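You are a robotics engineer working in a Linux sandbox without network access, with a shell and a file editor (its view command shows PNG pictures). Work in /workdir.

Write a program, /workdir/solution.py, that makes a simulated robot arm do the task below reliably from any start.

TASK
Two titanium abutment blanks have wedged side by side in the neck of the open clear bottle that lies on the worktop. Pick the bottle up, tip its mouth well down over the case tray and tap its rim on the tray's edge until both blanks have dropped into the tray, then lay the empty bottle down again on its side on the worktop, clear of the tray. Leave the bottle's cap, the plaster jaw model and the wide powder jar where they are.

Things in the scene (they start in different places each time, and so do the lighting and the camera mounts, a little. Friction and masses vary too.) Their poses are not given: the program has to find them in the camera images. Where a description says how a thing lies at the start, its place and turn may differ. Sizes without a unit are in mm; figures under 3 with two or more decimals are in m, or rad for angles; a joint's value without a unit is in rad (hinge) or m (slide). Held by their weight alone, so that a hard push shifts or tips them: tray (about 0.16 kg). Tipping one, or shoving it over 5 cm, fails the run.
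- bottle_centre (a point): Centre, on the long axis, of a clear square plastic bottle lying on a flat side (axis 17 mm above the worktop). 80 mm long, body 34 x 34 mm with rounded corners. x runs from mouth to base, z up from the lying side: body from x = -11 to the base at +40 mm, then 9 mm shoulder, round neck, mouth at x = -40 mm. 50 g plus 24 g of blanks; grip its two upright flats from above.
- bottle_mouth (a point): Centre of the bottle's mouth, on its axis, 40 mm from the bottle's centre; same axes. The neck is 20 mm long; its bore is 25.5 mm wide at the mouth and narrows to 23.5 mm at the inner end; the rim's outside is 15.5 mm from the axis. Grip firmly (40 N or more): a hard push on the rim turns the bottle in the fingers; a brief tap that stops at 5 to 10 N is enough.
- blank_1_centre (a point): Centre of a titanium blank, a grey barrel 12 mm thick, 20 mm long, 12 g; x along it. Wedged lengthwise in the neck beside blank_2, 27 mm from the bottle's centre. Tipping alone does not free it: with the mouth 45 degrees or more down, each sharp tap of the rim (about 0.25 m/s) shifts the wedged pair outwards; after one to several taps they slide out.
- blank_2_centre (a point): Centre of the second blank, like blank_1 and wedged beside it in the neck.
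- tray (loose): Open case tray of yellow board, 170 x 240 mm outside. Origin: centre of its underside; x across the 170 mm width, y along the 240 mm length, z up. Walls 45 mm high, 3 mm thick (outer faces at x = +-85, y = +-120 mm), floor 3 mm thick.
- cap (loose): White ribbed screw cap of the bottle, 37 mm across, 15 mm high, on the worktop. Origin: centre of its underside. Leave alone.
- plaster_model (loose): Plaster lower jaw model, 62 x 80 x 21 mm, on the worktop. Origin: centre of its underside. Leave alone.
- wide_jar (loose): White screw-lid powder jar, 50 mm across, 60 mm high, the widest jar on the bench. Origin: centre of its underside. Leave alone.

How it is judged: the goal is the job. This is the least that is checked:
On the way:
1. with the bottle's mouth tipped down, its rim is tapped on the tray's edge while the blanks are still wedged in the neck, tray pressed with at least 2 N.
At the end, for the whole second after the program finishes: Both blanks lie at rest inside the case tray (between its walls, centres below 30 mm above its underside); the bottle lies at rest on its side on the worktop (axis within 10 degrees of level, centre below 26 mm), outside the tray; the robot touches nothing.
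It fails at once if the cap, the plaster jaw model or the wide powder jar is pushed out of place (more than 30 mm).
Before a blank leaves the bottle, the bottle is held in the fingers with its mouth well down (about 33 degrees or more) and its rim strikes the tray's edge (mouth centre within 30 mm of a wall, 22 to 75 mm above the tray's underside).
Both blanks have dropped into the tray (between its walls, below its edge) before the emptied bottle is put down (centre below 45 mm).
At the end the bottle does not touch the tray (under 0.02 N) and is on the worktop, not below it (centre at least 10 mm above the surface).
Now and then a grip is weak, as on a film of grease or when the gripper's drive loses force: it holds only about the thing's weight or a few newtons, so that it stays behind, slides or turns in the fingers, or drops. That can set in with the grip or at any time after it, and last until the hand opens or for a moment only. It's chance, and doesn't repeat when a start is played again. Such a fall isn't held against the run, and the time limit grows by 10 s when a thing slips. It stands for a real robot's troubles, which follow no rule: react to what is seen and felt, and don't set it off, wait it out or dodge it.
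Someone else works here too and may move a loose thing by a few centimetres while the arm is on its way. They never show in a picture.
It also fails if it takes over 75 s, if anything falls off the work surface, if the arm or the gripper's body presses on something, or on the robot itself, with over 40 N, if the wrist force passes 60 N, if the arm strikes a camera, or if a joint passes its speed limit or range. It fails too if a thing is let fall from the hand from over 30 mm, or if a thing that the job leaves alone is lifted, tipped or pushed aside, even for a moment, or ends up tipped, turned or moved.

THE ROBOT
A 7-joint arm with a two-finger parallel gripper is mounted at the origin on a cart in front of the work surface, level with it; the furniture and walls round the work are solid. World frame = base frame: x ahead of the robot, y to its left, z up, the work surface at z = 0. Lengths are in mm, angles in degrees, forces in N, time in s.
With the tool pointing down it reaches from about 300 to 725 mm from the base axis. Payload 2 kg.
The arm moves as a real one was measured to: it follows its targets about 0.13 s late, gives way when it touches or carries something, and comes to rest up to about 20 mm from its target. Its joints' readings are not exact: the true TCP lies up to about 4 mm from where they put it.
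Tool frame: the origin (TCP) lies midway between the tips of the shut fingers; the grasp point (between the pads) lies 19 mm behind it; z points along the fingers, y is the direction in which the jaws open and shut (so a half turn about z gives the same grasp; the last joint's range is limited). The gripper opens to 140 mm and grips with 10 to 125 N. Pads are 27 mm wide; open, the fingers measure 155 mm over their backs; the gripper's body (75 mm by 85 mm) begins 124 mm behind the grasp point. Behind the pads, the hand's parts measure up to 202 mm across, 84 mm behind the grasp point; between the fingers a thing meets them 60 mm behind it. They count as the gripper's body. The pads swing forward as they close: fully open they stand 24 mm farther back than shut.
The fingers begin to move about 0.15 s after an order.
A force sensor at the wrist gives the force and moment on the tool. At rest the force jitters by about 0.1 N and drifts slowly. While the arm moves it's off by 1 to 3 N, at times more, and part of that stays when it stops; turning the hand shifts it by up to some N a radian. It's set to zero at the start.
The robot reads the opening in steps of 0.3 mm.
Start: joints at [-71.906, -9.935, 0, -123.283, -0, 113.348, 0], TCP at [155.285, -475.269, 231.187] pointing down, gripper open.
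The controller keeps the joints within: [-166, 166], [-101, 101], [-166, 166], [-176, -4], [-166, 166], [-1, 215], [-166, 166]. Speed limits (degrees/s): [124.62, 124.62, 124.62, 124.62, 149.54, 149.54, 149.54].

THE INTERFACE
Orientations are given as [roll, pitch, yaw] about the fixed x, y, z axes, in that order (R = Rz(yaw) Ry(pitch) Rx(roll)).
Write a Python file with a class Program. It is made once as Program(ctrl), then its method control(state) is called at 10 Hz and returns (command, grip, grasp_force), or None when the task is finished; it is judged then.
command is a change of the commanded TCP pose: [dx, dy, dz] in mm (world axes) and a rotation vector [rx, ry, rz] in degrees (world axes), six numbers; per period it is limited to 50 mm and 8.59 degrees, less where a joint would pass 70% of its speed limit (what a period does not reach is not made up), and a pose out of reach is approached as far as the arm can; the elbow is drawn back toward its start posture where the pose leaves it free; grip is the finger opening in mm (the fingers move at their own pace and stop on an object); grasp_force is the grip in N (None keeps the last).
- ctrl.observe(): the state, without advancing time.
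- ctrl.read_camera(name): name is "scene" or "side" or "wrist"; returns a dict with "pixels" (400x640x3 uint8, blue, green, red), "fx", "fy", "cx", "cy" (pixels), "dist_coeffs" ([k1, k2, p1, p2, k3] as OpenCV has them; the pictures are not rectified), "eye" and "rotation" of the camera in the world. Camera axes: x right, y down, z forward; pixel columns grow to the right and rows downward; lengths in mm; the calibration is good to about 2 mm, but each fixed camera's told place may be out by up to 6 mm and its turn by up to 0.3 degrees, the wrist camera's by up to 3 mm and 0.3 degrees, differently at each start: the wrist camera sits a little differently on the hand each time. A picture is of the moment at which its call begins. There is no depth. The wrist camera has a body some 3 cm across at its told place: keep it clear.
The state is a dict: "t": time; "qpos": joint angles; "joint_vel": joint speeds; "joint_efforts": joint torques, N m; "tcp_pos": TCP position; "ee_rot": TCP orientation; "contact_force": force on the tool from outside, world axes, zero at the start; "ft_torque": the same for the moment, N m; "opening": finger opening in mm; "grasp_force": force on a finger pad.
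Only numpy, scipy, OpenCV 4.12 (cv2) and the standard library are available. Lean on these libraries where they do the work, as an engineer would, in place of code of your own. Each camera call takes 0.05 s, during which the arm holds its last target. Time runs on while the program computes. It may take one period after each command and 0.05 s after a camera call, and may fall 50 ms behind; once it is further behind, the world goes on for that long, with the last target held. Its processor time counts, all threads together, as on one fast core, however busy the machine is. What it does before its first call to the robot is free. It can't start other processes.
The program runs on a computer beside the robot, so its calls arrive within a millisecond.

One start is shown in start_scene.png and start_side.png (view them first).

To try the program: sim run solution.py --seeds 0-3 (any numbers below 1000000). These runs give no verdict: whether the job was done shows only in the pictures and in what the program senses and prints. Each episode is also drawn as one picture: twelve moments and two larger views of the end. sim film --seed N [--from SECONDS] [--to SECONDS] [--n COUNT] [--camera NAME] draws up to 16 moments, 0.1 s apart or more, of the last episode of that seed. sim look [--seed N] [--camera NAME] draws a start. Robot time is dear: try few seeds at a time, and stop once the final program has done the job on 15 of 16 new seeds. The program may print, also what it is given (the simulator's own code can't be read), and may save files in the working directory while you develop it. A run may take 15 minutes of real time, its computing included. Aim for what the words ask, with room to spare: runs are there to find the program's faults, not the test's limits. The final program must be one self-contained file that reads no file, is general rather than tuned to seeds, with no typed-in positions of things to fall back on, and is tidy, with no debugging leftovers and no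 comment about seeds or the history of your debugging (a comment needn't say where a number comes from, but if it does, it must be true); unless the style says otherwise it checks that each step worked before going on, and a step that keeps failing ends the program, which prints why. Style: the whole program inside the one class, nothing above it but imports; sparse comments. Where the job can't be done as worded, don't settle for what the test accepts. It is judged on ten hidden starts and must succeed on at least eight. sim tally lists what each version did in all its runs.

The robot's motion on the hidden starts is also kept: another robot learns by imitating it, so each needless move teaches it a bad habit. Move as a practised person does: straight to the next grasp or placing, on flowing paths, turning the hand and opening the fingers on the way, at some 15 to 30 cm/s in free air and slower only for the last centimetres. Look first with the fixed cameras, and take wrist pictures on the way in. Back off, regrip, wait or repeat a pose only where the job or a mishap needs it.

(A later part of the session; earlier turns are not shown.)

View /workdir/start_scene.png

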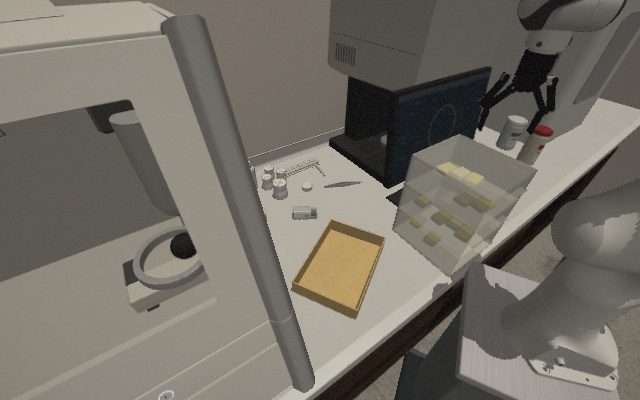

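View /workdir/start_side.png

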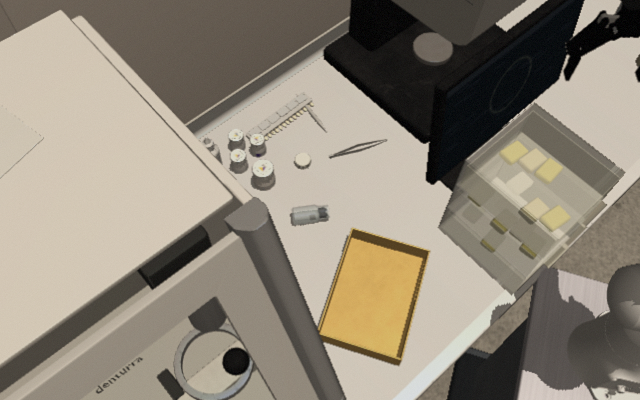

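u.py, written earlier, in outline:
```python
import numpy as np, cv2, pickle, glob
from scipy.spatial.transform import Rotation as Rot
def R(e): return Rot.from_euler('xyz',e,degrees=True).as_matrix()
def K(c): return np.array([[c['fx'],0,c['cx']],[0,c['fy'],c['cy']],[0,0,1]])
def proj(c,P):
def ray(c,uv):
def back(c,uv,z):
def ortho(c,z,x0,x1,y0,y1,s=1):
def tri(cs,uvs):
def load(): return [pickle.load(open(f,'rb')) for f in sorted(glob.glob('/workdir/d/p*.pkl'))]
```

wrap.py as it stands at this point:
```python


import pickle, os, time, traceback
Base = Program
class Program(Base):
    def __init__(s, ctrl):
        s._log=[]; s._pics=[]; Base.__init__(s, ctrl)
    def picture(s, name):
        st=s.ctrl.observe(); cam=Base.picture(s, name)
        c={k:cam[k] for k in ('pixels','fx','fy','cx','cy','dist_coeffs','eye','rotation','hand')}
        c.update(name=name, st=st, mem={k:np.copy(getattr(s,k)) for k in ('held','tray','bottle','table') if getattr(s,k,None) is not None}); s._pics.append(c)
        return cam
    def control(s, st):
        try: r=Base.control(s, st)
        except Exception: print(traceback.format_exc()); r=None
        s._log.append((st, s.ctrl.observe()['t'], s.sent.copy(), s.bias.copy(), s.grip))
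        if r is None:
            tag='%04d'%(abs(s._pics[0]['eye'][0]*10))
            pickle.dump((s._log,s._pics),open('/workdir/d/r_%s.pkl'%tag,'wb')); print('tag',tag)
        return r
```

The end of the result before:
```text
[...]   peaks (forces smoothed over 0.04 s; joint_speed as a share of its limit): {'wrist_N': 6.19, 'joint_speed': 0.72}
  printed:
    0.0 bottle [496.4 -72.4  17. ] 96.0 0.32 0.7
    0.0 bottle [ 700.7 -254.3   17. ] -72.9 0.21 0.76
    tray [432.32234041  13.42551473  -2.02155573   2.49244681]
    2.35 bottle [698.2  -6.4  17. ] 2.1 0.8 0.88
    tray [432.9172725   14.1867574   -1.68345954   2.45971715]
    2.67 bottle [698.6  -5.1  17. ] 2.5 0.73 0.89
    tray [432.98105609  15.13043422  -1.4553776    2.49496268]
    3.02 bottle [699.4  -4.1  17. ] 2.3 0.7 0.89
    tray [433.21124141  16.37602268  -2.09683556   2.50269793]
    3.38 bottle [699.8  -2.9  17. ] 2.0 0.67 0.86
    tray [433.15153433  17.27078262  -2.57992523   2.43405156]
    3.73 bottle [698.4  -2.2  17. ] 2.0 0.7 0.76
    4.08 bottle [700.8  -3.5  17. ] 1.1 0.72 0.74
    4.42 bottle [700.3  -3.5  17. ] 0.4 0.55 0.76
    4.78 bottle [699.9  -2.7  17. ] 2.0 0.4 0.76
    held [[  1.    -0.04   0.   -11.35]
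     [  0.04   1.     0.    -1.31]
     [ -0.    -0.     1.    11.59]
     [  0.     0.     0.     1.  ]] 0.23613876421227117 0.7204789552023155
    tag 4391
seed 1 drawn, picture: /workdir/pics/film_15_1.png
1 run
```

```bash
cd /workdir; cat > show.py <<'E'
from u import *; import sys
np.set_printoptions(precision=1,suppress=True,linewidth=220)
log,pics=pickle.load(open('d/r_%s.pkl'%sys.argv[1],'rb'))
t0,t1=float(sys.argv[2]),float(sys.argv[3])
for st,t,S,b,g in log:
    if t0<=st['t']<=t1: print('%.2f %.2f'%(st['t'],t),'cmd',S[:3,3],'pos',st['tcp_pos'],st['ee_rot'],'bias',b,'F',st['contact_force'],'%.1f %.0f'%(st['opening'],st['grasp_force']), st['qpos'].round() if len(sys.argv)>4 else '')
P=[c for c in pics if t0<=c['st']['t']<=t1][:12]
ims=[cv2.putText(c['pixels'].copy(),'%.2f'%c['st']['t'],(5,20),0,.7,(0,0,255),2) for c in P]
while len(ims)%3: ims.append(ims[0]*0)
if ims: cv2.imwrite('a.png',np.vstack([np.hstack(ims[i:i+3]) for i in range(0,len(ims),3)]))
E
python3 show.py 4391 3.5 15.3 q
```

View /workdir/a.png

View /workdir/pics/film_15_1.png

```text
3.52 3.52 cmd [646. -13. 156.] pos [574.7 -22.9 195.3] [-179.4   -0.2   -6.7] bias [-0.3  0.2  2.   0.3 -0.2 -0.7] F [-2.6  2.8 -1. ] 140.0 0 [ -26.    5.   24. -112.   -1.  117.    5.]
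3.62 3.62 cmd [668.9  -9.1 139.9] pos [597.3 -19.  180.9] [-179.5   -0.3   -4.8] bias [ 0.   0.2  2.   0.2 -0.2 -0.8] F [ 1.3  2.2 -2.2] 130.1 0 [ -25.    9.   24. -109.   -4.  117.    5.]
3.73 3.77 cmd [694.4  -4.6 121.6] pos [620.8 -13.9 165.5] [-179.4   -0.3   -3.1] bias [ 0.3  0.1  2.   0.2 -0.2 -0.8] F [ 2.3  3.7 -1.6] 105.1 0 [ -23.   14.   23. -104.   -6.  118.    5.]
3.88 3.88 cmd [704.   -2.9 111.6] pos [652.   -7.  141.6] [-179.    -0.    -1.4] bias [ 0.7 -0.1  2.1  0.2 -0.2 -0.8] F [ 0.1  3.2 -2. ] 67.7 0 [-20.  22.  22. -98.  -8. 118.   5.]
3.98 3.98 cmd [707.1  -2.4 102.1] pos [671.5  -3.8 127.1] [-179.    -0.1   -0.6] bias [ 1.2 -0.3  2.3  0.1 -0.2 -0.7] F [ 0.   3.4 -2.3] 58.0 0 [-19.  26.  21. -94.  -9. 118.   5.]
4.08 4.12 cmd [708.8  -3.1  83. ] pos [687.   -0.3 113.1] [-178.8   -0.1   -0.2] bias [ 1.9 -0.9  2.9 -0.  -0.2 -0.6] F [ 1.7  3.7 -0.2] 58.0 0 [-17.  29.  20. -90. -10. 118.   5.]
4.22 4.22 cmd [710.3  -4.1  70.2] pos [697.4   2.4  95.5] [-178.7    0.3    0.2] bias [ 2.7 -1.5  3.6 -0.2 -0.3 -0.4] F [ 1.9  2.5 -0.5] 58.0 0 [-15.  33.  19. -87. -10. 118.   5.]
4.33 4.33 cmd [711.7  -5.1  59.4] pos [700.2   2.1  84.6] [-178.7    0.4    0.2] bias [ 3.4 -2.   4.1 -0.4 -0.3 -0.2] F [1.4 2.9 0.3] 58.0 0 [-14.  34.  18. -87. -10. 119.   5.]
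4.42 4.47 cmd [712.7  -5.6  46.5] pos [701.9   0.4  73.2] [-179.     0.4    0.2] bias [ 4.  -2.3  4.5 -0.5 -0.4 -0. ] F [0.9 1.9 1. ] 58.0 0 [-14.  35.  17. -87. -10. 120.   5.]
4.58 4.58 cmd [713.3  -5.9  38.7] pos [704.   -1.5  57.9] [-179.2    0.4    0.2] bias [ 4.5 -2.5  4.7 -0.6 -0.4  0.2] F [1.7 2.7 0.8] 58.0 0 [-13.  36.  16. -87. -10. 121.   5.]
4.67 4.67 cmd [713.8  -6.   30.7] pos [705.5  -2.4  49.2] [-179.4    0.3    0.2] bias [ 5.  -2.6  4.7 -0.7 -0.5  0.3] F [ 1.4  1.9 -0.5] 58.0 0 [-12.  37.  15. -87. -10. 122.   5.]
4.78 4.83 cmd [714.   -5.9  20. ] pos [706.9  -3.4  40.8] [-179.6    0.3    0.3] bias [ 5.2 -2.5  4.6 -0.7 -0.5  0.5] F [1.2 2.5 0.2] 58.0 0 [-12.  38.  14. -87. -10. 123.   5.]
4.92 4.92 cmd [714.1  -5.8  14.8] pos [708.3  -3.9  29.8] [-179.9    0.2    0.6] bias [ 5.3 -2.4  4.2 -0.7 -0.5  0.6] F [ 0.5  3.  -0.5] 58.0 0 [-11.  39.  13. -87. -10. 124.   4.]
5.03 5.03 cmd [714.   -5.6  11.8] pos [709.2  -4.4  23.2] [179.9   0.1   0.7] bias [ 5.2 -2.2  3.8 -0.7 -0.6  0.7] F [0.8 2.6 0.2] 58.0 0 [-10.  39.  13. -87. -10. 125.   4.]
5.12 5.12 cmd [713.8  -5.2  10.4] pos [710.   -5.   16.9] [179.7   0.1   0.9] bias [ 5.  -1.8  3.4 -0.7 -0.6  0.7] F [1.3 2.6 0.2] 58.0 0 [-10.  40.  12. -87. -10. 125.   4.]
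5.22 5.22 cmd [713.3  -4.5  10.2] pos [710.4  -5.8  12. ] [179.5   0.    1.1] bias [ 4.5 -1.1  3.2 -0.5 -0.6  0.7] F [ 1.1  3.7 -0.2] 58.0 0 [-10.  40.  12. -87. -10. 126.   4.]
5.33 5.33 cmd [712.8  -3.5   9.9] pos [710.7  -6.7   9.3] [179.3   0.    1.2] bias [ 4.  -0.1  2.9 -0.3 -0.6  0.7] F [0.4 2.9 0.1] 58.0 0 [ -9.  40.  11. -87. -10. 126.   4.]
5.42 5.42 cmd [712.1  -2.3   9.5] pos [711.   -7.4   8.7] [179.1  -0.    1.4] bias [ 3.3  1.1  2.5 -0.  -0.6  0.6] F [0.8 2.7 0. ] 58.0 0 [ -9.  40.  11. -87. -10. 126.   4.]
5.53 5.53 cmd [711.3  -1.2   9.1] pos [711.3  -6.9   8.4] [179.1  -0.1   1.4] bias [ 2.5  2.1  2.1  0.2 -0.6  0.5] F [1.2 2.9 0.3] 58.0 0 [ -9.  40.  10. -87.  -9. 126.   4.]
5.62 5.62 cmd [710.5  -0.5   8.7] pos [711.4  -5.8   8.2] [179.4  -0.1   1.4] bias [ 1.8  2.9  1.7  0.4 -0.5  0.5] F [0.5 3.2 0.1] 58.0 0 [ -8.  40.  10. -87.  -9. 126.   3.]
5.72 5.72 cmd [709.8  -0.1   8.5] pos [711.3  -4.8   7.7] [179.6  -0.1   1.3] bias [ 1.   3.3  1.5  0.5 -0.5  0.4] F [ 0.7  3.  -0.1] 58.0 0 [ -8.  40.  10. -87.  -8. 127.   3.]
5.83 5.83 cmd [709.1   0.1   8.5] pos [711.   -4.1   7.1] [179.8  -0.1   1.3] bias [ 0.3  3.5  1.5  0.6 -0.5  0.4] F [0.8 2.8 0. ] 58.0 0 [ -8.  40.  10. -87.  -8. 127.   3.]
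5.92 5.92 cmd [709.1   0.1   8.5] pos [710.6  -3.7   6.2] [180.   -0.    1.2] bias [ 0.3  3.5  1.5  0.6 -0.5  0.4] F [ 0.5  3.2 -0.3] 58.0 0 [ -8.  40.   9. -87.  -7. 127.   3.]
6.03 6.03 cmd [709.1   0.1   8.5] pos [710.3  -3.4   5.6] [-180.    -0.     1.2] bias [ 0.3  3.5  1.5  0.6 -0.5  0.4] F [ 0.7  2.8 -0.1] 58.0 0 [ -7.  40.   9. -87.  -7. 127.   2.]
6.12 6.12 cmd [709.1   0.1   8.5] pos [710.2  -3.2   5.1] [-179.9    0.     1.1] bias [ 0.3  3.5  1.5  0.6 -0.5  0.4] F [ 0.9  3.  -0.1] 48.1 0 [ -7.  40.   9. -87.  -7. 127.   2.]
6.22 6.22 cmd [709.1   0.1   8.5] pos [711.   -2.9   6.3] [-179.9   -0.1    1.1] bias [ 0.3  3.5  1.5  0.6 -0.5  0.4] F [0.8 3.7 0.7] 31.4 61 [ -7.  40.   8. -87.  -7. 127.   2.]
6.33 6.33 cmd [709.1   0.1   8.5] pos [710.7  -2.8   6.1] [-179.9   -0.1    1.1] bias [ 0.3  3.5  1.5  0.6 -0.5  0.4] F [ 0.5  3.  -1. ] 31.4 61 [ -7.  40.   8. -87.  -6. 127.   2.]
6.42 6.42 cmd [709.1   0.1   8.5] pos [710.2  -2.9   5.4] [-179.9   -0.     1.1] bias [ 0.3  3.5  1.5  0.6 -0.5  0.4] F [0.5 3.  3. ] 31.4 61 [ -6.  40.   8. -87.  -6. 127.   2.]
6.53 6.58 cmd [708.7  -0.   17.5] pos [710.1  -2.9   5.4] [-179.9   -0.     1.1] bias [-0.1  3.4  1.9  0.5 -0.5  0.4] F [0.5 2.8 2.4] 31.4 61 [ -6.  40.   7. -87.  -6. 127.   2.]
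6.67 6.67 cmd [708.4  -0.1  31.1] pos [710.2  -2.9   5.5] [-179.9   -0.     1.1] bias [-0.4  3.2  2.7  0.5 -0.5  0.4] F [ 0.9  2.9 -0.8] 31.4 61 [ -6.  40.   7. -87.  -6. 127.   2.]
6.78 6.78 cmd [708.   -0.2  51. ] pos [710.7  -2.9   6.8] [-179.9   -0.1    1.1] bias [-0.8  3.2  4.   0.5 -0.4  0.4] F [ 0.3  3.1 -2.2] 31.4 61 [ -6.  40.   7. -87.  -5. 127.   2.]
6.88 6.88 cmd [704.5  -0.4  68.5] pos [712.8  -3.2  13.4] [-179.9   -0.5    1.1] bias [-1.3  3.1  5.   0.5 -0.4  0.4] F [ 1.9  2.8 -2.3] 31.4 61 [ -6.  39.   7. -87.  -5. 127.   1.]
6.97 6.97 cmd [697.1  -0.7  81.1] pos [713.9  -3.5  27.4] [-179.9   -0.8    1. ] bias [-1.7  3.1  5.7  0.5 -0.3  0.4] F [-0.4  3.7 -1.8] 31.4 61 [ -6.  38.   7. -87.  -5. 126.   1.]
7.08 7.08 cmd [685.3  -1.2  88.4] pos [717.3  -3.4  47.3] [-179.9   -1.8    0.7] bias [-2.6  3.1  5.9  0.5 -0.2  0.4] F [2.3 3.4 0.9] 31.4 61 [ -5.  36.   6. -88.  -4. 125.   1.]
7.17 7.17 cmd [669.7  -1.9  91.9] pos [717.9  -3.1  66.3] [-179.8   -3.5    0.3] bias [-4.3  3.1  5.6  0.5 -0.1  0.3] F [ 0.9  3.6 -0.1] 31.4 61 [ -5.  33.   6. -90.  -4. 127.   2.]
7.28 7.28 cmd [653.3  -2.6  95. ] pos [716.7  -3.3  79.8] [-179.9   -6.5   -1.2] bias [-6.7  3.   5.   0.4  0.   0.2] F [2.6 1.2 0.2] 31.4 61 [ -5.  29.   6. -95.  -4. 131.   3.]
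7.38 7.38 cmd [637.   -3.4  98.4] pos [709.4  -2.6  86.3] [-179.7  -10.    -3.6] bias [-9.1  2.8  4.7  0.4  0.2  0.1] F [0.8 2.  0.8] 31.4 61 [  -5.   25.    5. -103.   -4.  138.    6.]
7.47 7.47 cmd [620.7  -4.3 102. ] pos [696.1  -2.6  88.3] [-179.7  -13.8   -6.5] bias [-11.4   2.6   4.6   0.4   0.3   0.1] F [1.7 2.3 2.1] 31.4 61 [  -4.   20.    4. -112.   -5.  145.   10.]
7.58 7.58 cmd [604.8  -4.8 105.9] pos [678.5  -6.7  89.1] [179.4 -17.8  -9.3] bias [-13.3   2.7   4.7   0.5   0.3   0. ] F [-0.4  2.1 -0.4] 31.4 61 [  -2.   15.    2. -120.   -9.  153.   17.]
7.67 7.67 cmd [589.5  -5.1 110. ] pos [658.3 -10.1  90.3] [178.3 -21.4 -11.6] bias [-14.7   3.    5.1   0.6   0.2  -0. ] F [-0.2  0.4 -0.5] 31.4 61 [   0.   11.    0. -128.  -17.  159.   27.]
7.78 7.78 cmd [574.6  -5.4 114.3] pos [639.5 -11.3  92.1] [177.7 -24.3 -13.4] bias [-15.7   3.4   5.7   0.7  -0.   -0.1] F [-1.3  1.8  0.8] 31.4 61 [   2.    8.   -2. -134.  -26.  163.   38.]
7.88 7.88 cmd [559.7  -5.6 118.6] pos [625.5 -12.1  94.6] [177.3 -26.6 -14.9] bias [-16.6   3.8   6.3   0.8  -0.5  -0.4] F [-1.1  3.2 -0.4] 31.4 61 [   3.    5.   -4. -138.  -36.  165.   48.]
7.97 7.97 cmd [544.4  -5.8 123.1] pos [615.7 -12.9  97.3] [177.  -28.7 -16.3] bias [-18.    4.2   7.1   0.8  -1.2  -0.7] F [-0.2  3.   1. ] 31.4 61 [   3.    3.   -5. -140.  -46.  166.   59.]
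8.07 8.07 cmd [530.8  -6.1 127.2] pos [608.5 -12.5  99.2] [176.8 -30.8 -17.7] bias [-19.9   4.5   8.    0.7  -2.1  -1.2] F [-1.2  3.1  0.8] 31.4 61 [   4.    2.   -5. -141.  -55.  166.   69.]
8.18 8.18 cmd [520.   -6.4 130.6] pos [601.7  -9.5  99.5] [177.  -32.8 -19.1] bias [-22.6   4.5   9.3   0.4  -3.3  -1.8] F [0.  2.5 0.6] 31.4 61 [   4.    1.   -5. -142.  -64.  166.   79.]
8.28 8.28 cmd [513.5  -6.8 133.8] pos [592.9  -8.8  98.4] [176.8 -34.8 -20.7] bias [-25.    4.3  11.5  -0.1  -4.   -2.6] F [-0.6  2.5  0.7] 31.4 61 [   5.    0.   -5. -143.  -73.  165.   90.]
8.38 8.38 cmd [512.7  -7.1 137.7] pos [583.3  -8.7  97.8] [176.4 -37.  -22.5] bias [-25.    4.   15.1  -0.9  -4.   -3.8] F [-0.6  2.5  1.4] 31.4 61 [   5.   -1.   -4. -145.  -80.  162.   99.]
8.47 8.47 cmd [512.7  -7.9 143. ] pos [574.7  -7.7  99. ] [175.9 -38.8 -24.3] bias [-25.    3.3  20.4  -2.2  -4.   -4. ] F [-1.   3.1 -1.9] 31.4 61 [   6.   -2.   -3. -146.  -83.  159.  106.]
8.57 8.57 cmd [512.7  -9.1 147.6] pos [570.4  -6.9 103.8] [174.8 -40.  -24.8] bias [-25.    2.   25.   -3.7  -4.   -4. ] F [-0.5  3.5 -1.1] 31.4 61 [   7.   -3.   -1. -147.  -83.  156.  107.]
8.68 8.68 cmd [512.7 -10.2 147.6] pos [571.2  -7.4 111.6] [173.4 -41.3 -24. ] bias [-25.    0.9  25.   -4.   -4.   -4. ] F [-0.7  3.1 -0.7] 31.4 61 [   7.   -4.   -1. -147.  -83.  154.  108.]
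8.78 8.78 cmd [512.7 -10.7 147.6] pos [572.4  -9.4 118.4] [172.1 -42.3 -23.4] bias [-25.    0.4  25.   -4.   -4.   -4. ] F [-0.2  3.   0.3] 31.4 61 [   8.   -5.   -0. -147.  -83.  152.  108.]
8.88 8.88 cmd [512.7 -10.8 147.6] pos [573.  -10.8 121.6] [171.6 -42.8 -23.1] bias [-25.    0.3  25.   -4.   -4.   -4. ] F [-0.7  2.8  0.6] 31.4 61 [   8.   -5.    0. -147.  -83.  152.  108.]
8.97 8.97 cmd [512.7 -10.6 147.6] pos [573.  -11.9 122.2] [171.4 -42.8 -23.1] bias [-25.    0.5  25.   -4.   -4.   -4. ] F [-0.9  2.8 -0.3] 31.4 61 [   8.   -5.    0. -147.  -83.  152.  108.]
9.07 9.07 cmd [512.7 -10.3 147.6] pos [572.9 -12.3 122.2] [171.3 -42.9 -23.1] bias [-25.    0.9  25.   -4.   -4.   -4. ] F [-0.5  2.8 -0.1] 31.4 61 [   8.   -5.    0. -147.  -83.  151.  108.]
9.18 9.18 cmd [512.7  -9.9 147.6] pos [573.  -12.4 122.2] [171.3 -42.9 -23.1] bias [-25.    1.2  25.   -4.   -4.   -4. ] F [-0.3  2.7  0. ] 31.4 61 [   8.   -5.    0. -147.  -83.  151.  108.]
9.28 9.28 cmd [512.7  -9.5 147.6] pos [572.9 -12.4 122.2] [171.3 -42.9 -23.1] bias [-25.    1.6  25.   -4.   -4.   -4. ] F [-0.5  2.8  0. ] 31.4 61 [   8.   -5.    0. -147.  -83.  151.  108.]
9.38 9.38 cmd [512.7  -9.2 147.6] pos [572.9 -12.3 122.2] [171.3 -42.9 -23.1] bias [-25.   2.  25.  -4.  -4.  -4.] F [-0.6  2.4  0.1] 31.4 61 [   8.   -5.    0. -147.  -83.  151.  108.]
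9.47 9.47 cmd [512.7  -8.9 147.6] pos [572.9 -12.  122.2] [171.3 -42.9 -23.1] bias [-25.    2.2  25.   -4.   -4.   -4. ] F [-0.5  2.7  0. ] 31.4 61 [   8.   -5.    0. -147.  -83.  151.  108.]
9.57 9.57 cmd [512.7  -8.8 147.6] pos [572.9 -11.6 122.3] [171.2 -42.9 -23. ] bias [-25.    2.4  25.   -4.   -4.   -4. ] F [-0.4  3.1  0.4] 31.4 61 [   8.   -5.    0. -147.  -83.  151.  108.]
9.68 9.78 cmd [512.7  -8.8 122.6] pos [572.9 -11.3 122.3] [171.2 -42.9 -22.9] bias [-25.    2.4  25.   -4.   -4.   -4. ] F [-0.2  2.9  0.1] 31.4 61 [   8.   -5.    0. -147.  -83.  151.  108.]
9.88 9.88 cmd [512.7  -8.8 117.6] pos [572.2 -11.1 121.6] [171.2 -42.9 -23. ] bias [-25.    2.4  25.   -4.   -4.   -4. ] F [0.2 2.7 1.7] 31.4 61 [   8.   -5.    0. -147.  -83.  151.  108.]
9.97 9.97 cmd [512.7  -8.8 117.6] pos [569.6 -11.5 116.1] [171.4 -43.2 -23.3] bias [-25.    2.4  25.   -4.   -4.   -4. ] F [-0.9  3.   0.3] 31.4 61 [   8.   -4.    0. -147.  -85.  151.  110.]
10.07 10.07 cmd [512.7  -8.8 127.6] pos [565.7 -11.7 106.5] [171.4 -42.9 -23.5] bias [-25.    2.4  25.   -4.   -4.   -4. ] F [-0.1  2.8 -0.2] 31.4 61 [   8.   -4.    0. -147.  -87.  151.  112.]
10.18 10.18 cmd [512.7  -8.8 147.6] pos [563.  -11.9  99.5] [171.2 -42.4 -23.6] bias [-25.    2.4  25.   -4.   -4.   -4. ] F [-0.5  3.2 -0.8] 31.4 61 [   8.   -3.    0. -147.  -87.  151.  113.]
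10.28 10.28 cmd [512.7  -8.8 147.6] pos [563.4 -11.8 100. ] [171.3 -42.4 -23.7] bias [-25.    2.4  25.   -4.   -4.   -4. ] F [-0.6  1.9 -0.8] 31.4 61 [   8.   -3.    0. -147.  -87.  151.  113.]
10.38 10.38 cmd [512.7  -8.8 147.6] pos [565.7 -11.3 106.4] [171.5 -42.3 -24. ] bias [-25.    2.4  25.   -4.   -4.   -4. ] F [0.3 2.6 0.1] 31.4 61 [   8.   -3.    0. -147.  -85.  151.  111.]
10.47 10.47 cmd [512.7  -8.8 147.6] pos [569.  -10.8 115.2] [171.7 -42.8 -24. ] bias [-25.    2.4  25.   -4.   -4.   -4. ] F [0.2 2.4 0.3] 31.4 61 [   8.   -4.    0. -147.  -84.  151.  110.]
10.57 10.57 cmd [512.7  -8.8 147.6] pos [571.  -10.4 121. ] [172.  -43.2 -24. ] bias [-25.    2.4  25.   -4.   -4.   -4. ] F [-0.4  2.9  0.2] 31.4 61 [   8.   -5.    0. -147.  -84.  151.  109.]
10.68 10.68 cmd [512.7  -8.8 147.6] pos [571.7 -10.3 122.8] [172.1 -43.3 -24.1] bias [-25.    2.4  25.   -4.   -4.   -4. ] F [-0.6  2.7  0.4] 31.4 61 [   8.   -5.    0. -147.  -84.  151.  109.]
10.78 10.78 cmd [512.7  -8.8 147.6] pos [571.7 -10.3 122.8] [172.1 -43.3 -24.1] bias [-25.    2.4  25.   -4.   -4.   -4. ] F [-0.6  2.7 -0.3] 31.4 61 [   8.   -5.    0. -147.  -84.  151.  109.]
10.88 10.97 cmd [512.7  -8.8 122.6] pos [571.6 -10.2 122.8] [172.1 -43.3 -24. ] bias [-25.    2.4  25.   -4.   -4.   -4. ] F [-0.4  2.8  0.1] 31.4 61 [   8.   -5.    0. -147.  -84.  151.  109.]
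11.07 11.07 cmd [512.7  -8.8 112.6] pos [571.1 -10.3 122.3] [172.  -43.3 -24. ] bias [-25.    2.4  25.   -4.   -4.   -4. ] F [-0.5  2.9  2. ] 31.4 61 [   8.   -5.    1. -147.  -84.  151.  109.]
11.18 11.18 cmd [512.7  -8.8 112.6] pos [568.9 -10.8 116.6] [171.7 -43.4 -23.6] bias [-25.    2.4  25.   -4.   -4.   -4. ] F [-1.   2.7  1.6] 31.4 61 [   8.   -5.    1. -147.  -85.  151.  111.]
11.28 11.28 cmd [512.7  -8.8 127.6] pos [565.5 -11.3 105.5] [171.5 -43.1 -23.6] bias [-25.    2.4  25.   -4.   -4.   -4. ] F [-0.4  3.7 -0. ] 31.4 61 [   8.   -3.    1. -147.  -87.  151.  113.]
11.38 11.38 cmd [512.7  -8.8 147.6] pos [561.9 -11.7  95.9] [171.1 -42.5 -23.6] bias [-25.    2.4  25.   -4.   -4.   -4. ] F [-0.4  3.1 -1.2] 31.4 61 [   8.   -2.    1. -147.  -88.  151.  114.]
11.47 11.47 cmd [512.7  -8.8 147.6] pos [562.  -11.6  96.2] [171.2 -42.3 -23.8] bias [-25.    2.4  25.   -4.   -4.   -4. ] F [-0.7  2.4 -2.2] 31.4 61 [   8.   -2.    1. -147.  -87.  151.  113.]
11.57 11.57 cmd [512.7  -8.8 147.6] pos [565.2 -10.9 104.5] [171.4 -42.2 -24. ] bias [-25.    2.4  25.   -4.   -4.   -4. ] F [-0.6  2.8 -0. ] 31.4 61 [   8.   -3.    1. -147.  -85.  151.  111.]
11.68 11.68 cmd [512.7  -8.8 147.6] pos [569.3 -10.2 115.1] [171.7 -42.8 -24. ] bias [-25.    2.4  25.   -4.   -4.   -4. ] F [-1.2  2.  -0.1] 31.4 61 [   8.   -4.    1. -147.  -84.  151.  110.]
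11.78 11.78 cmd [512.7  -8.8 147.6] pos [571.7  -9.8 121.8] [172.  -43.3 -24. ] bias [-25.    2.4  25.   -4.   -4.   -4. ] F [-0.4  2.9  0.8] 31.4 61 [   8.   -5.    1. -147.  -84.  151.  109.]
11.88 11.88 cmd [512.7  -8.8 147.6] pos [572.4  -9.7 123.8] [172.1 -43.4 -24. ] bias [-25.    2.4  25.   -4.   -4.   -4. ] F [-0.6  2.6  0.7] 31.4 61 [   8.   -5.    1. -147.  -84.  151.  109.]
11.97 11.97 cmd [512.7  -8.8 147.6] pos [572.4  -9.7 123.8] [172.1 -43.4 -24. ] bias [-25.    2.4  25.   -4.   -4.   -4. ] F [-0.6  2.4 -0. ] 31.4 61 [   8.   -5.    1. -147.  -84.  151.  109.]
12.07 12.18 cmd [512.7  -8.8 122.6] pos [572.4  -9.6 123.8] [172.1 -43.4 -24. ] bias [-25.    2.4  25.   -4.   -4.   -4. ] F [-0.4  2.6 -0. ] 31.4 61 [   8.   -5.    1. -147.  -84.  151.  109.]
12.28 12.28 cmd [512.7  -8.8 107.6] pos [571.7  -9.8 123. ] [172.  -43.4 -24. ] bias [-25.    2.4  25.   -4.   -4.   -4. ] F [0.1 3.  1.2] 31.4 61 [   8.   -5.    1. -147.  -84.  151.  109.]
12.38 12.38 cmd [512.7  -8.8 107.6] pos [569.3 -10.3 116.9] [171.7 -43.5 -23.6] bias [-25.    2.4  25.   -4.   -4.   -4. ] F [-0.5  2.3  1.3] 31.4 61 [   8.   -5.    1. -147.  -86.  151.  111.]
12.47 12.47 cmd [512.7  -8.8 127.6] pos [565.6 -10.9 104. ] [171.5 -43.3 -23.6] bias [-25.    2.4  25.   -4.   -4.   -4. ] F [-1.5  2.7 -0.5] 31.4 61 [   8.   -3.    1. -147.  -88.  151.  114.]
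12.57 12.57 cmd [512.7  -8.8 147.6] pos [561.1 -11.5  92.1] [171.1 -42.5 -23.5] bias [-25.    2.4  25.   -4.   -4.   -4. ] F [-0.6  3.  -1.6] 31.4 61 [   8.   -2.    1. -147.  -89.  151.  115.]
12.68 12.68 cmd [512.7  -8.8 147.6] pos [561.1 -11.4  92.5] [171.2 -42.2 -23.8] bias [-25.    2.4  25.   -4.   -4.   -4. ] F [-1.2  3.1 -0.7] 31.4 61 [   8.   -2.    1. -147.  -88.  151.  114.]
12.78 12.78 cmd [512.7  -8.8 147.6] pos [565.2 -10.5 102.7] [171.3 -42.2 -24. ] bias [-25.    2.4  25.   -4.   -4.   -4. ] F [-0.3  2.3  1.2] 31.4 61 [   8.   -3.    1. -147.  -85.  151.  111.]
12.88 12.88 cmd [512.7  -8.8 147.6] pos [569.9  -9.7 115.1] [171.7 -42.8 -23.9] bias [-25.    2.4  25.   -4.   -4.   -4. ] F [0.1 2.5 0.4] 31.4 61 [   8.   -4.    1. -147.  -84.  151.  110.]
12.97 12.97 cmd [512.7  -8.8 147.6] pos [572.6  -9.3 122.7] [172.  -43.4 -24. ] bias [-25.    2.4  25.   -4.   -4.   -4. ] F [0.  2.9 1.7] 31.4 61 [   8.   -5.    1. -147.  -84.  151.  109.]
13.07 13.07 cmd [512.7  -8.8 147.6] pos [573.4  -9.2 124.9] [172.1 -43.5 -24. ] bias [-25.    2.4  25.   -4.   -4.   -4. ] F [-0.5  3.1  0.7] 31.4 61 [   8.   -5.    1. -147.  -84.  151.  109.]
13.18 13.18 cmd [512.7  -8.8 147.6] pos [573.2  -9.2 124.7] [172.1 -43.5 -24. ] bias [-25.    2.4  25.   -4.   -4.   -4. ] F [-0.6  2.9  0.2] 31.4 61 [   8.   -5.    1. -147.  -84.  151.  109.]
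13.28 13.38 cmd [512.7  -8.8 122.6] pos [573.2  -9.2 124.7] [172.1 -43.5 -24. ] bias [-25.    2.4  25.   -4.   -4.   -4. ] F [-0.6  2.8  0.1] 31.4 61 [   8.   -5.    1. -147.  -84.  151.  109.]
13.47 13.47 cmd [512.7  -8.8 102.6] pos [572.3  -9.3 123.7] [172.  -43.4 -23.9] bias [-25.    2.4  25.   -4.   -4.   -4. ] F [-0.4  2.5  1.6] 31.4 61 [   8.   -5.    1. -147.  -84.  151.  109.]
13.57 13.57 cmd [512.7  -8.8 102.6] pos [569.7 -10.  117. ] [171.6 -43.6 -23.5] bias [-25.    2.4  25.   -4.   -4.   -4. ] F [-0.5  2.4  2.1] 31.4 61 [   8.   -5.    1. -147.  -86.  151.  111.]
13.68 13.68 cmd [512.7  -8.8 127.6] pos [565.7 -10.8 102.4] [171.5 -43.5 -23.5] bias [-25.    2.4  25.   -4.   -4.   -4. ] F [-0.5  2.1 -0.4] 31.4 61 [   8.   -3.    1. -147.  -89.  151.  115.]
13.78 13.78 cmd [512.7  -8.8 147.6] pos [560.4 -11.5  88.4] [171.  -42.6 -23.5] bias [-25.    2.4  25.   -4.   -4.   -4. ] F [-0.7  2.1 -2.6] 31.4 61 [   8.   -1.    1. -147.  -89.  151.  116.]
13.88 13.88 cmd [512.7  -8.8 147.6] pos [560.4 -11.3  88.8] [171.1 -42.1 -23.9] bias [-25.    2.4  25.   -4.   -4.   -4. ] F [-0.5  2.4 -1.9] 31.4 61 [   8.   -1.    1. -147.  -88.  151.  115.]
13.97 13.97 cmd [512.7  -8.8 147.6] pos [565.4 -10.2 100.9] [171.2 -42.1 -23.9] bias [-25.    2.4  25.   -4.   -4.   -4. ] F [0.1 3.4 0.7] 31.4 61 [   8.   -3.    1. -147.  -85.  151.  111.]
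14.07 14.07 cmd [512.7  -8.8 147.6] pos [570.6  -9.3 115. ] [171.6 -42.8 -23.9] bias [-25.    2.4  25.   -4.   -4.   -4. ] F [0.4 2.7 1.2] 31.4 61 [   8.   -4.    1. -147.  -84.  151.  110.]
14.18 14.18 cmd [512.7  -8.8 147.6] pos [573.7  -8.9 123.7] [172.  -43.5 -24. ] bias [-25.    2.4  25.   -4.   -4.   -4. ] F [0.3 3.  2.3] 31.4 61 [   8.   -5.    1. -147.  -84.  151.  109.]
14.28 14.28 cmd [512.7  -8.8 147.6] pos [574.5  -8.7 126. ] [172.1 -43.7 -24. ] bias [-25.    2.4  25.   -4.   -4.   -4. ] F [-0.5  2.9  0.7] 31.4 61 [   8.   -5.    1. -147.  -84.  151.  109.]
14.38 14.38 cmd [512.7  -8.8 147.6] pos [574.   -8.8 125.5] [172.  -43.6 -24. ] bias [-25.    2.4  25.   -4.   -4.   -4. ] F [-0.7  2.8  0.2] 31.4 61 [   8.   -5.    1. -147.  -84.  151.  109.]
14.47 14.57 cmd [512.7  -8.8 122.6] pos [573.4  -8.9 124.9] [172.  -43.6 -23.9] bias [-25.    2.4  25.   -4.   -4.   -4. ] F [-0.8  3.2 -0.3] 31.4 61 [   8.   -5.    1. -147.  -84.  151.  109.]
14.68 14.68 cmd [512.7  -8.8 102.6] pos [572.2  -9.1 123.7] [171.9 -43.4 -23.9] bias [-25.    2.4  25.   -4.   -4.   -4. ] F [0.6 3.  1.3] 31.4 61 [   8.   -5.    1. -147.  -84.  151.  109.]
14.78 14.78 cmd [512.7  -8.8 102.6] pos [569.7  -9.7 117.1] [171.6 -43.6 -23.5] bias [-25.    2.4  25.   -4.   -4.   -4. ] F [0.7 2.9 1.4] 31.4 61 [   8.   -5.    1. -147.  -86.  151.  111.]
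14.88 14.88 cmd [512.7  -8.8 127.6] pos [565.7 -10.6 102.5] [171.5 -43.5 -23.5] bias [-25.    2.4  25.   -4.   -4.   -4. ] F [-0.4  2.   1.1] 31.4 61 [   8.   -3.    1. -147.  -89.  151.  115.]
14.97 14.97 cmd [512.7  -8.8 147.6] pos [560.5 -11.3  88.4] [171.  -42.6 -23.4] bias [-25.    2.4  25.   -4.   -4.   -4. ] F [-1.   2.5 -2.5] 31.4 61 [   8.   -1.    1. -147.  -89.  151.  116.]
15.07 15.07 cmd [512.7  -8.8 147.6] pos [560.4 -11.2  88.9] [171.1 -42.1 -23.8] bias [-25.    2.4  25.   -4.   -4.   -4. ] F [-0.7  2.4 -1.6] 31.4 61 [   8.   -1.    1. -147.  -88.  151.  115.]
15.18 15.18 cmd [512.7  -8.8 147.6] pos [565.3 -10.1 100.9] [171.2 -42.1 -23.9] bias [-25.    2.4  25.   -4.   -4.   -4. ] F [-0.   2.6 -0.7] 31.4 61 [   8.   -3.    1. -147.  -85.  151.  111.]
15.28 15.28 cmd [512.7  -8.8 147.6] pos [570.6  -9.2 115.1] [171.6 -42.8 -23.9] bias [-25.    2.4  25.   -4.   -4.   -4. ] F [-0.4  3.8  0.7] 31.4 61 [   8.   -4.    1. -147.  -84.  151.  110.]
```

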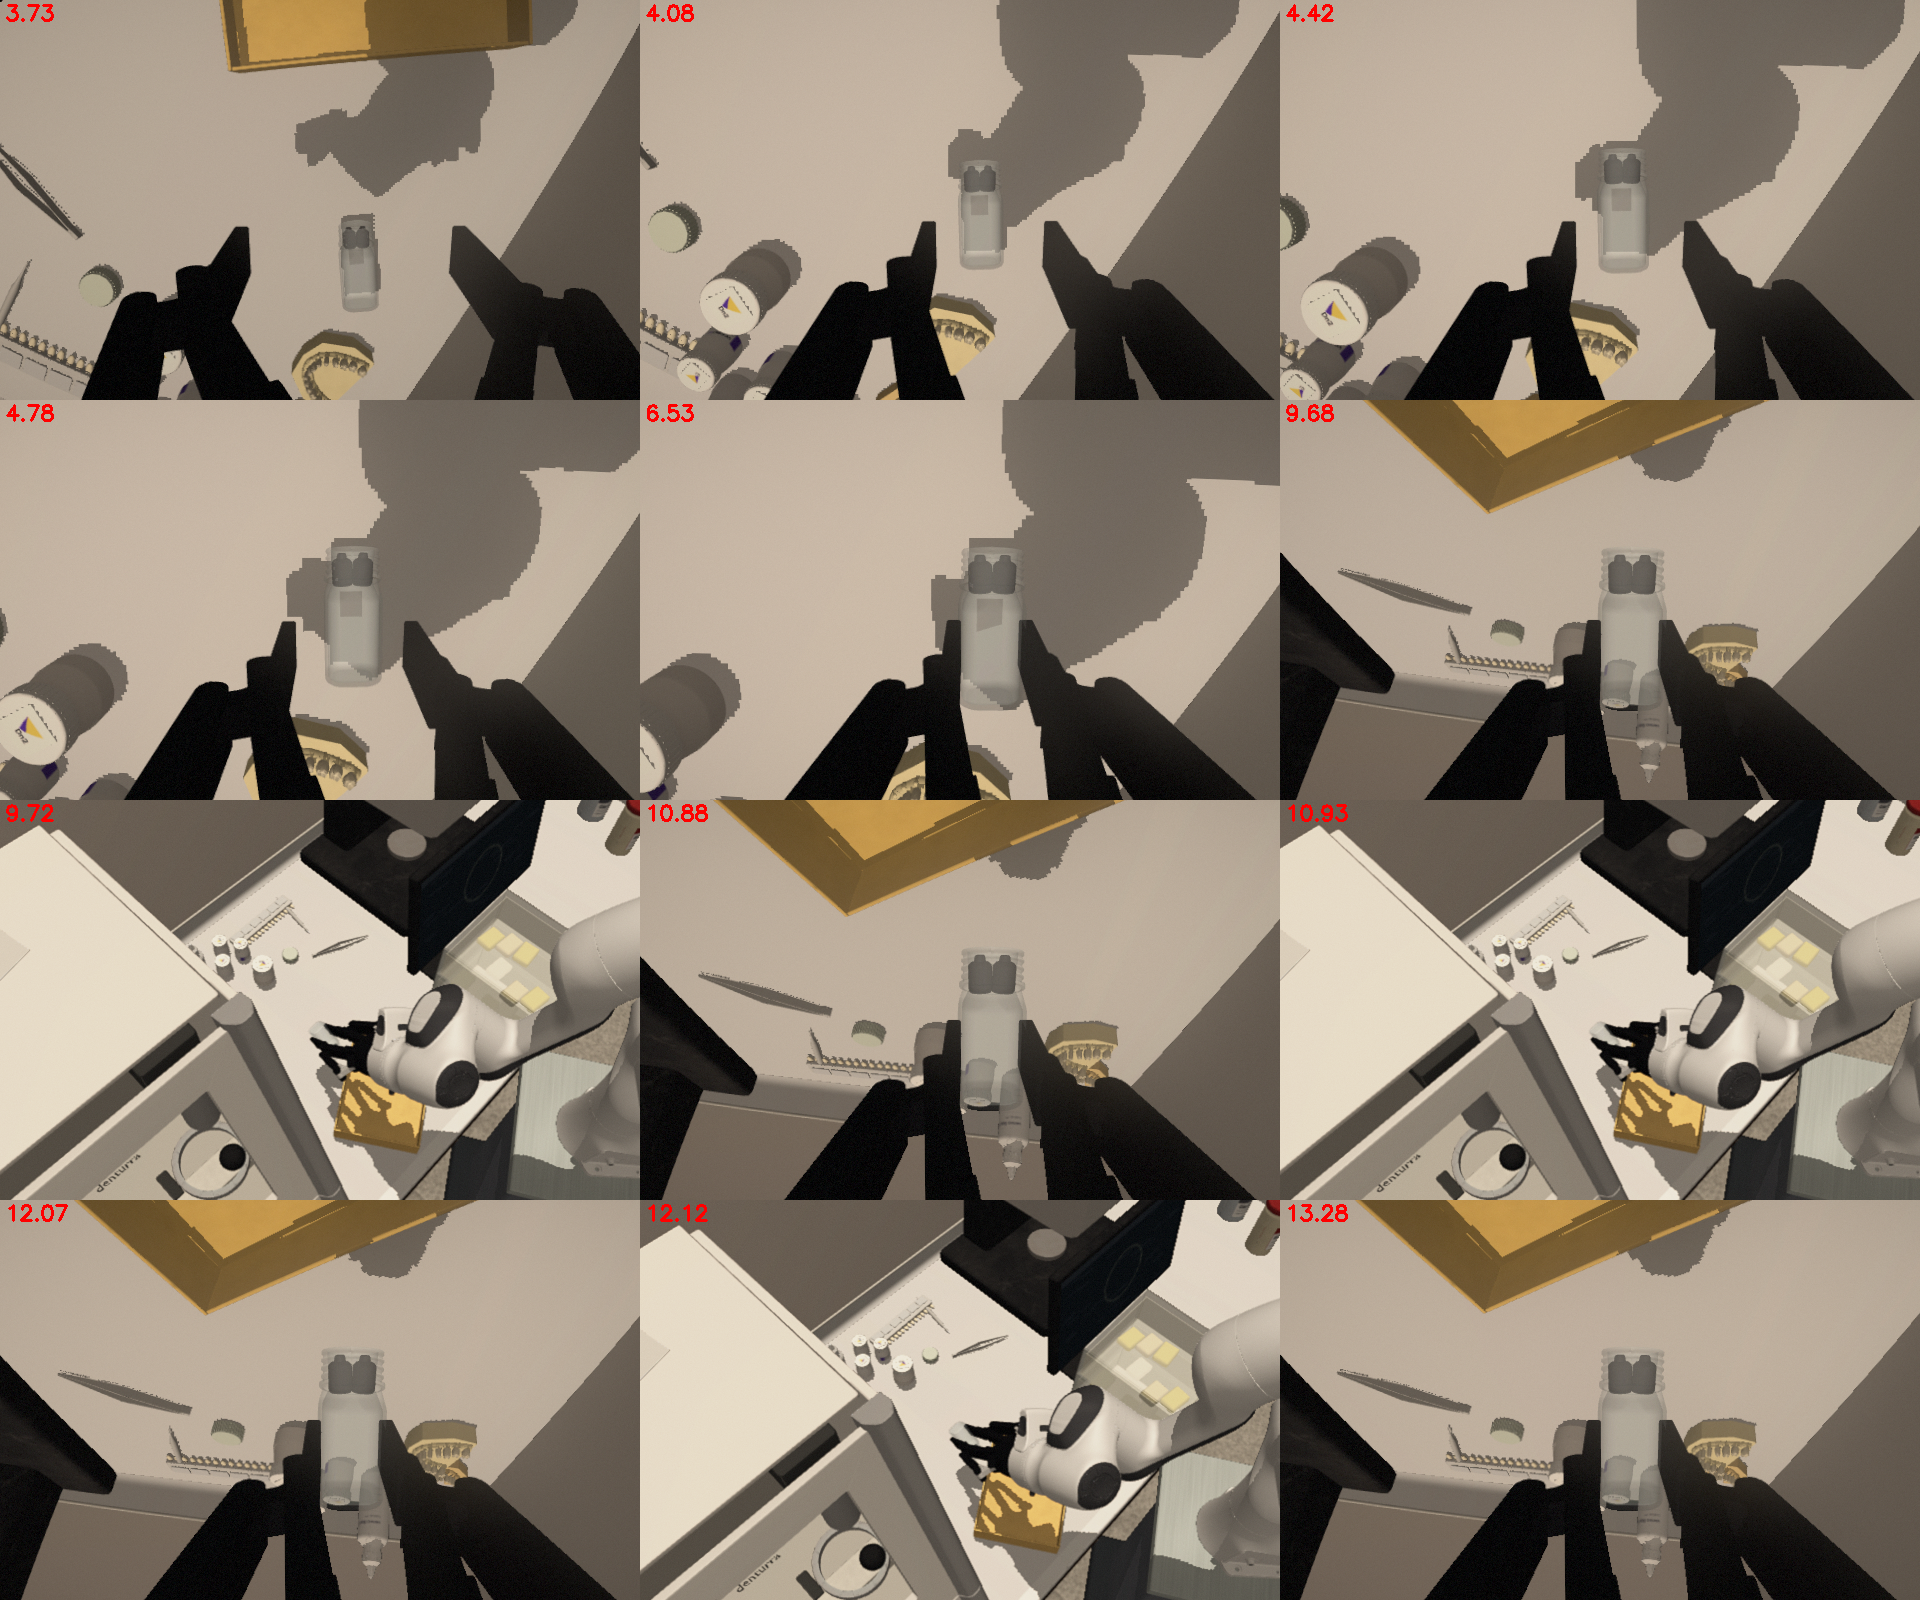

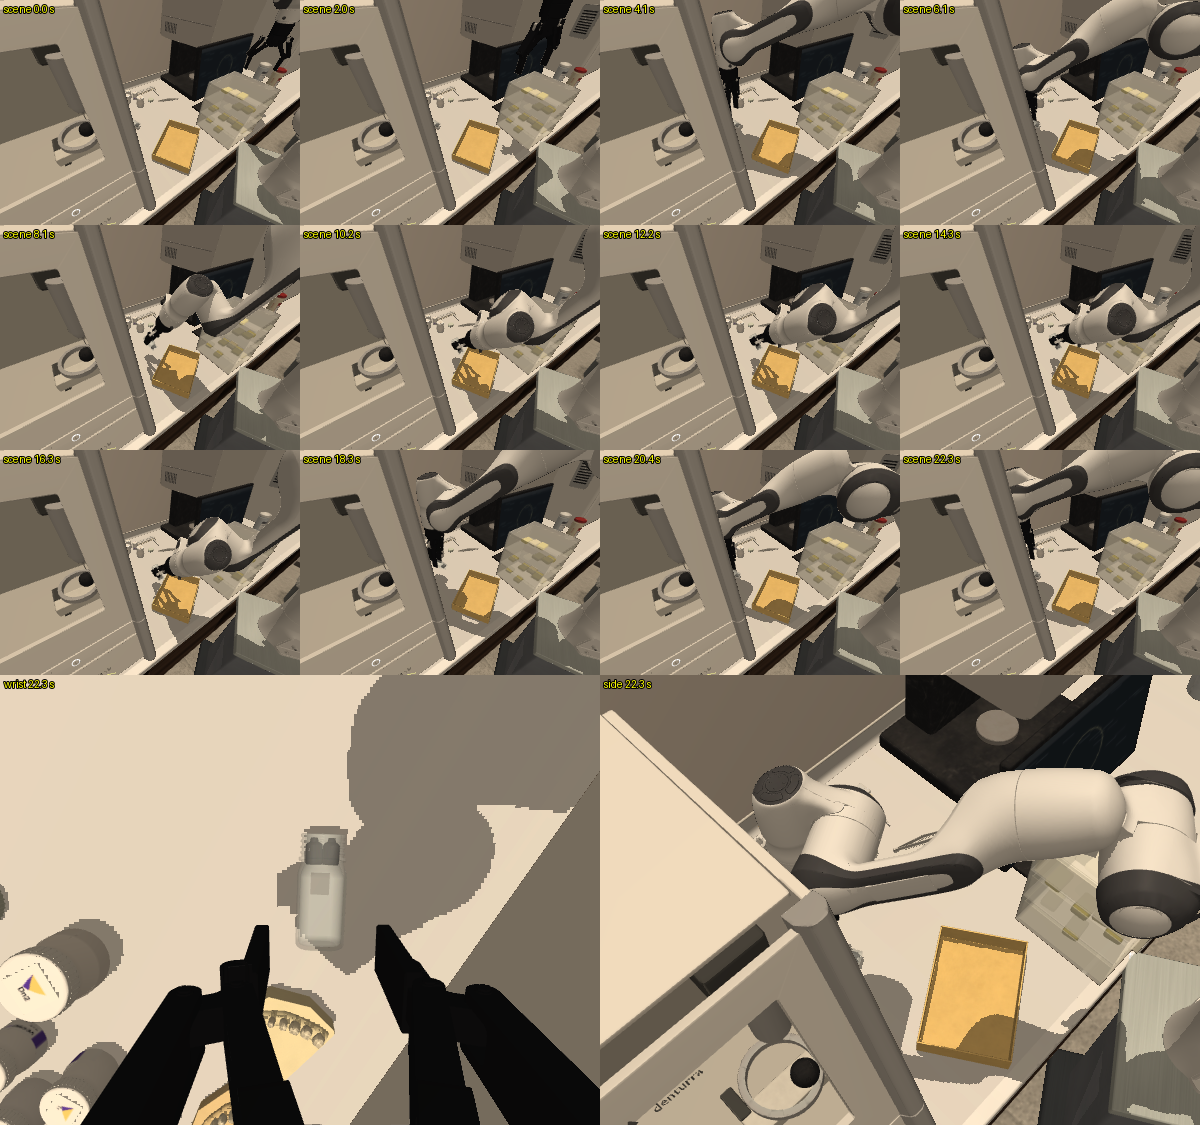

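```bash
cd /workdir; cat > ik.py <<'E'
from u import *
np.set_printoptions(precision=0,suppress=True,linewidth=220)
q0=np.array([-71.906, -9.935, 0, -123.283, -0, 113.348, 0])
def kin(q):
    Ts=fk(q); T=Ts[-1].copy(); T[:3,3]+=T[:3,2]*350.87
    J=np.array([np.r_[np.cross(t[:3,2],T[:3,3]-t[:3,3]),t[:3,2]] for t in Ts]).T
    return T,J,Ts
def solve(q,p):
    Rm=R([0,-p[4],p[3]])*[1,-1,-1]
    for i in range(6):
        T,J,_=kin(q); e=np.r_[p[:3]-T[:3,3],Rot.from_matrix(Rm@T[:3,:3].T).as_rotvec()]
        Ji=np.linalg.pinv(J); dq=np.degrees(Ji@e)
        if i==0: dq+=(np.eye(7)-Ji@J)@(q0-q)*0.03
        q=q+dq
    return q
def path(W,q=np.array([-6,40,7,-87,-6,127,2.])):
    W=np.array(W,float)
    for i in range(5): q=solve(q,W[0])
    mx=0;n=0
    for a,b in zip(W,W[1:]):
        k=int(np.ceil(max(np.linalg.norm((b-a)[:3])/25,np.linalg.norm((b-a)[3:])/5.5)))
        for u in np.linspace(0,1,k+1)[1:]:
            q2=solve(q,a+(b-a)*u); mx=np.maximum(mx,abs(q2-q)*10); q=q2;n+=1
    q1=q
    for i in range(50): q=solve(q,W[-1])
    T,J,Ts=kin(q1)
    print(W[-1],n,'vmax',mx,'q',q1,'->',q,'elbow',Ts[3][:3,3],'wrist',Ts[5][:3,3],'j7',Ts[6][:3,3], 'dq/40mm',np.degrees(np.linalg.pinv(J)@[0,0,-40,0,0,0]))
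if __name__=='__main__':
  for x,y in ((535,-40),(600,-30)):
    for yaw in (-35,-45,-55,-65):
      for y0 in (20,-45):
        path([[690,-80,70,y0,0],[x,y,105,yaw,55]])
    print()
E
python3 ik.py
```

```text
[535. -40. 105. -35.  55.] 15 vmax [101.  52. 146.  90. 426.  78. 423.] q [   5.   -6.    6. -156. -109.  142.  145.] -> [ -19.   -7.   30. -156. -109.  145.  146.] elbow [ 45.  13. 656.] wrist [304.  60. 365.] j7 [300. 125. 306.] dq/40mm [ 0.  7.  0.  1. -6. -3.  9.]
[535. -40. 105. -35.  55.] 11 vmax [ 25.  63.  33. 109. 162.  84. 151.] q [   8.   -6.    3. -156. -109.  142.  145.] -> [ -19.   -7.   30. -156. -109.  145.  146.] elbow [ 45.  11. 656.] wrist [304.  60. 365.] j7 [300. 125. 306.] dq/40mm [ 0.  7.  0.  1. -6. -3.  9.]
[535. -40. 105. -45.  55.] 16 vmax [ 57.  49.  82.  85. 280.  77. 296.] q [   2.   -2.   14. -152.  -93.  134.  142.] -> [ -21.   -3.   38. -152.  -93.  135.  142.] elbow [ 66.  23. 652.] wrist [321.  97. 363.] j7 [332. 163. 306.] dq/40mm [ 0.  7.  0.  1. -6. -2.  8.]
[535. -40. 105. -45.  55.] 10 vmax [ 34.  69.  39. 118. 151.  91. 152.] q [  13.   -2.    4. -152.  -93.  134.  142.] -> [ -19.   -3.   36. -152.  -93.  135.  142.] elbow [ 67.  21. 652.] wrist [321.  97. 363.] j7 [332. 163. 306.] dq/40mm [ 0.  7.  0.  1. -5. -1.  8.]
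[535. -40. 105. -55.  55.] 17 vmax [ 44.  46.  57.  81. 206.  77. 238.] q [   3.    3.   18. -145.  -81.  126.  141.] -> [ -17.    4.   38. -145.  -82.  124.  141.] elbow [ 93.  30. 644.] wrist [347. 131. 362.] j7 [370. 195. 306.] dq/40mm [ 0.  6. -0.  1. -5. -1.  6.]
[535. -40. 105. -55.  55.] 11 vmax [ 33.  63.  34. 107. 120.  82. 132.] q [  16.    3.    5. -145.  -81.  126.  141.] -> [ -15.    4.   36. -145.  -82.  125.  141.] elbow [ 92.  34. 645.] wrist [347. 131. 362.] j7 [370. 195. 306.] dq/40mm [-0.  6. -0.  1. -4.  1.  6.]
[535. -40. 105. -65.  55.] 19 vmax [ 36.  42.  41.  73. 162.  72. 199.] q [   4.    9.   19. -137.  -72.  117.  141.] -> [ -10.   10.   34. -137.  -74.  115.  141.] elbow [124.  36. 633.] wrist [380. 162. 362.] j7 [414. 220. 306.] dq/40mm [ 0.  6. -1.  1. -4.  0.  5.]
[535. -40. 105. -65.  55.] 11 vmax [ 36.  62.  29. 106. 106.  81. 127.] q [  19.    9.    4. -137.  -70.  119.  140.] -> [  -8.   10.   32. -137.  -73.  115.  141.] elbow [119.  48. 633.] wrist [379. 162. 362.] j7 [414. 220. 306.] dq/40mm [ 0.  5. -0.  1. -3.  2.  5.]

[600. -30. 105. -35.  55.] 15 vmax [170.  45. 197.  79. 330.  80. 370.] q [  30.    3.  -20. -145. -107.  143.  142.] -> [ -18.    3.   29. -145. -108.  141.  141.] elbow [ 96.  23. 644.] wrist [366.  68. 363.] j7 [365. 135. 306.] dq/40mm [ 0.  7.  0.  1. -5.  0.  8.]
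[600. -30. 105. -35.  55.] 11 vmax [ 31.  54.  29.  93. 153.  78. 144.] q [  14.    3.   -4. -145. -107.  142.  142.] -> [ -22.    3.   32. -145. -108.  141.  141.] elbow [ 96.  19. 644.] wrist [366.  68. 363.] j7 [365. 135. 306.] dq/40mm [ 0.  6.  0.  1. -5. -1.  8.]
[600. -30. 105. -45.  55.] 16 vmax [ 94.  42. 109.  74. 233.  75. 270.] q [  18.    7.   -2. -140.  -92.  135.  138.] -> [ -16.    8.   32. -140.  -94.  131.  138.] elbow [114.  33. 637.] wrist [382. 105. 360.] j7 [397. 173. 306.] dq/40mm [ 0.  6. -0.  1. -4. -0.  7.]
[600. -30. 105. -45.  55.] 10 vmax [ 39.  58.  29. 101. 140.  84. 143.] q [  19.    7.   -4. -140.  -92.  135.  138.] -> [ -16.    8.   32. -140.  -94.  131.  138.] elbow [113.  34. 637.] wrist [382. 105. 360.] j7 [397. 173. 306.] dq/40mm [ 0.  6. -0.  1. -4.  0.  7.]
[600. -30. 105. -55.  55.] 17 vmax [ 68.  40.  74.  70. 180.  74. 221.] q [  15.   11.    4. -134.  -80.  126.  137.] -> [ -10.   13.   30. -134.  -84.  121.  137.] elbow [137.  43. 627.] wrist [407. 141. 359.] j7 [435. 205. 306.] dq/40mm [ 0.  5. -0.  1. -4.  1.  5.]
[600. -30. 105. -55.  55.] 11 vmax [ 37.  53.  24.  92. 110.  76. 122.] q [  22.   11.   -3. -134.  -79.  127.  137.] -> [  -9.   13.   29. -134.  -83.  122.  137.] elbow [134.  49. 627.] wrist [407. 141. 359.] j7 [435. 205. 306.] dq/40mm [ 0.  5. -0.  1. -3.  1.  5.]
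[600. -30. 105. -65.  55.] 19 vmax [ 52.  36.  51.  63. 138.  69. 179.] q [  15.   17.    7. -125.  -71.  117.  136.] -> [  -2.   19.   25. -125.  -75.  113.  138.] elbow [163.  53. 611.] wrist [439. 172. 358.] j7 [479. 230. 306.] dq/40mm [ 0.  5. -1.  1. -3.  1.  4.]
[600. -30. 105. -65.  55.] 11 vmax [ 39.  52.  22.  91.  96.  75. 119.] q [  24.   17.   -3. -126.  -69.  120.  136.] -> [  -1.   18.   24. -125.  -74.  113.  137.] elbow [157.  66. 611.] wrist [438. 172. 358.] j7 [479. 230. 306.] dq/40mm [-0.  5. -0.  1. -2.  2.  4.]
```

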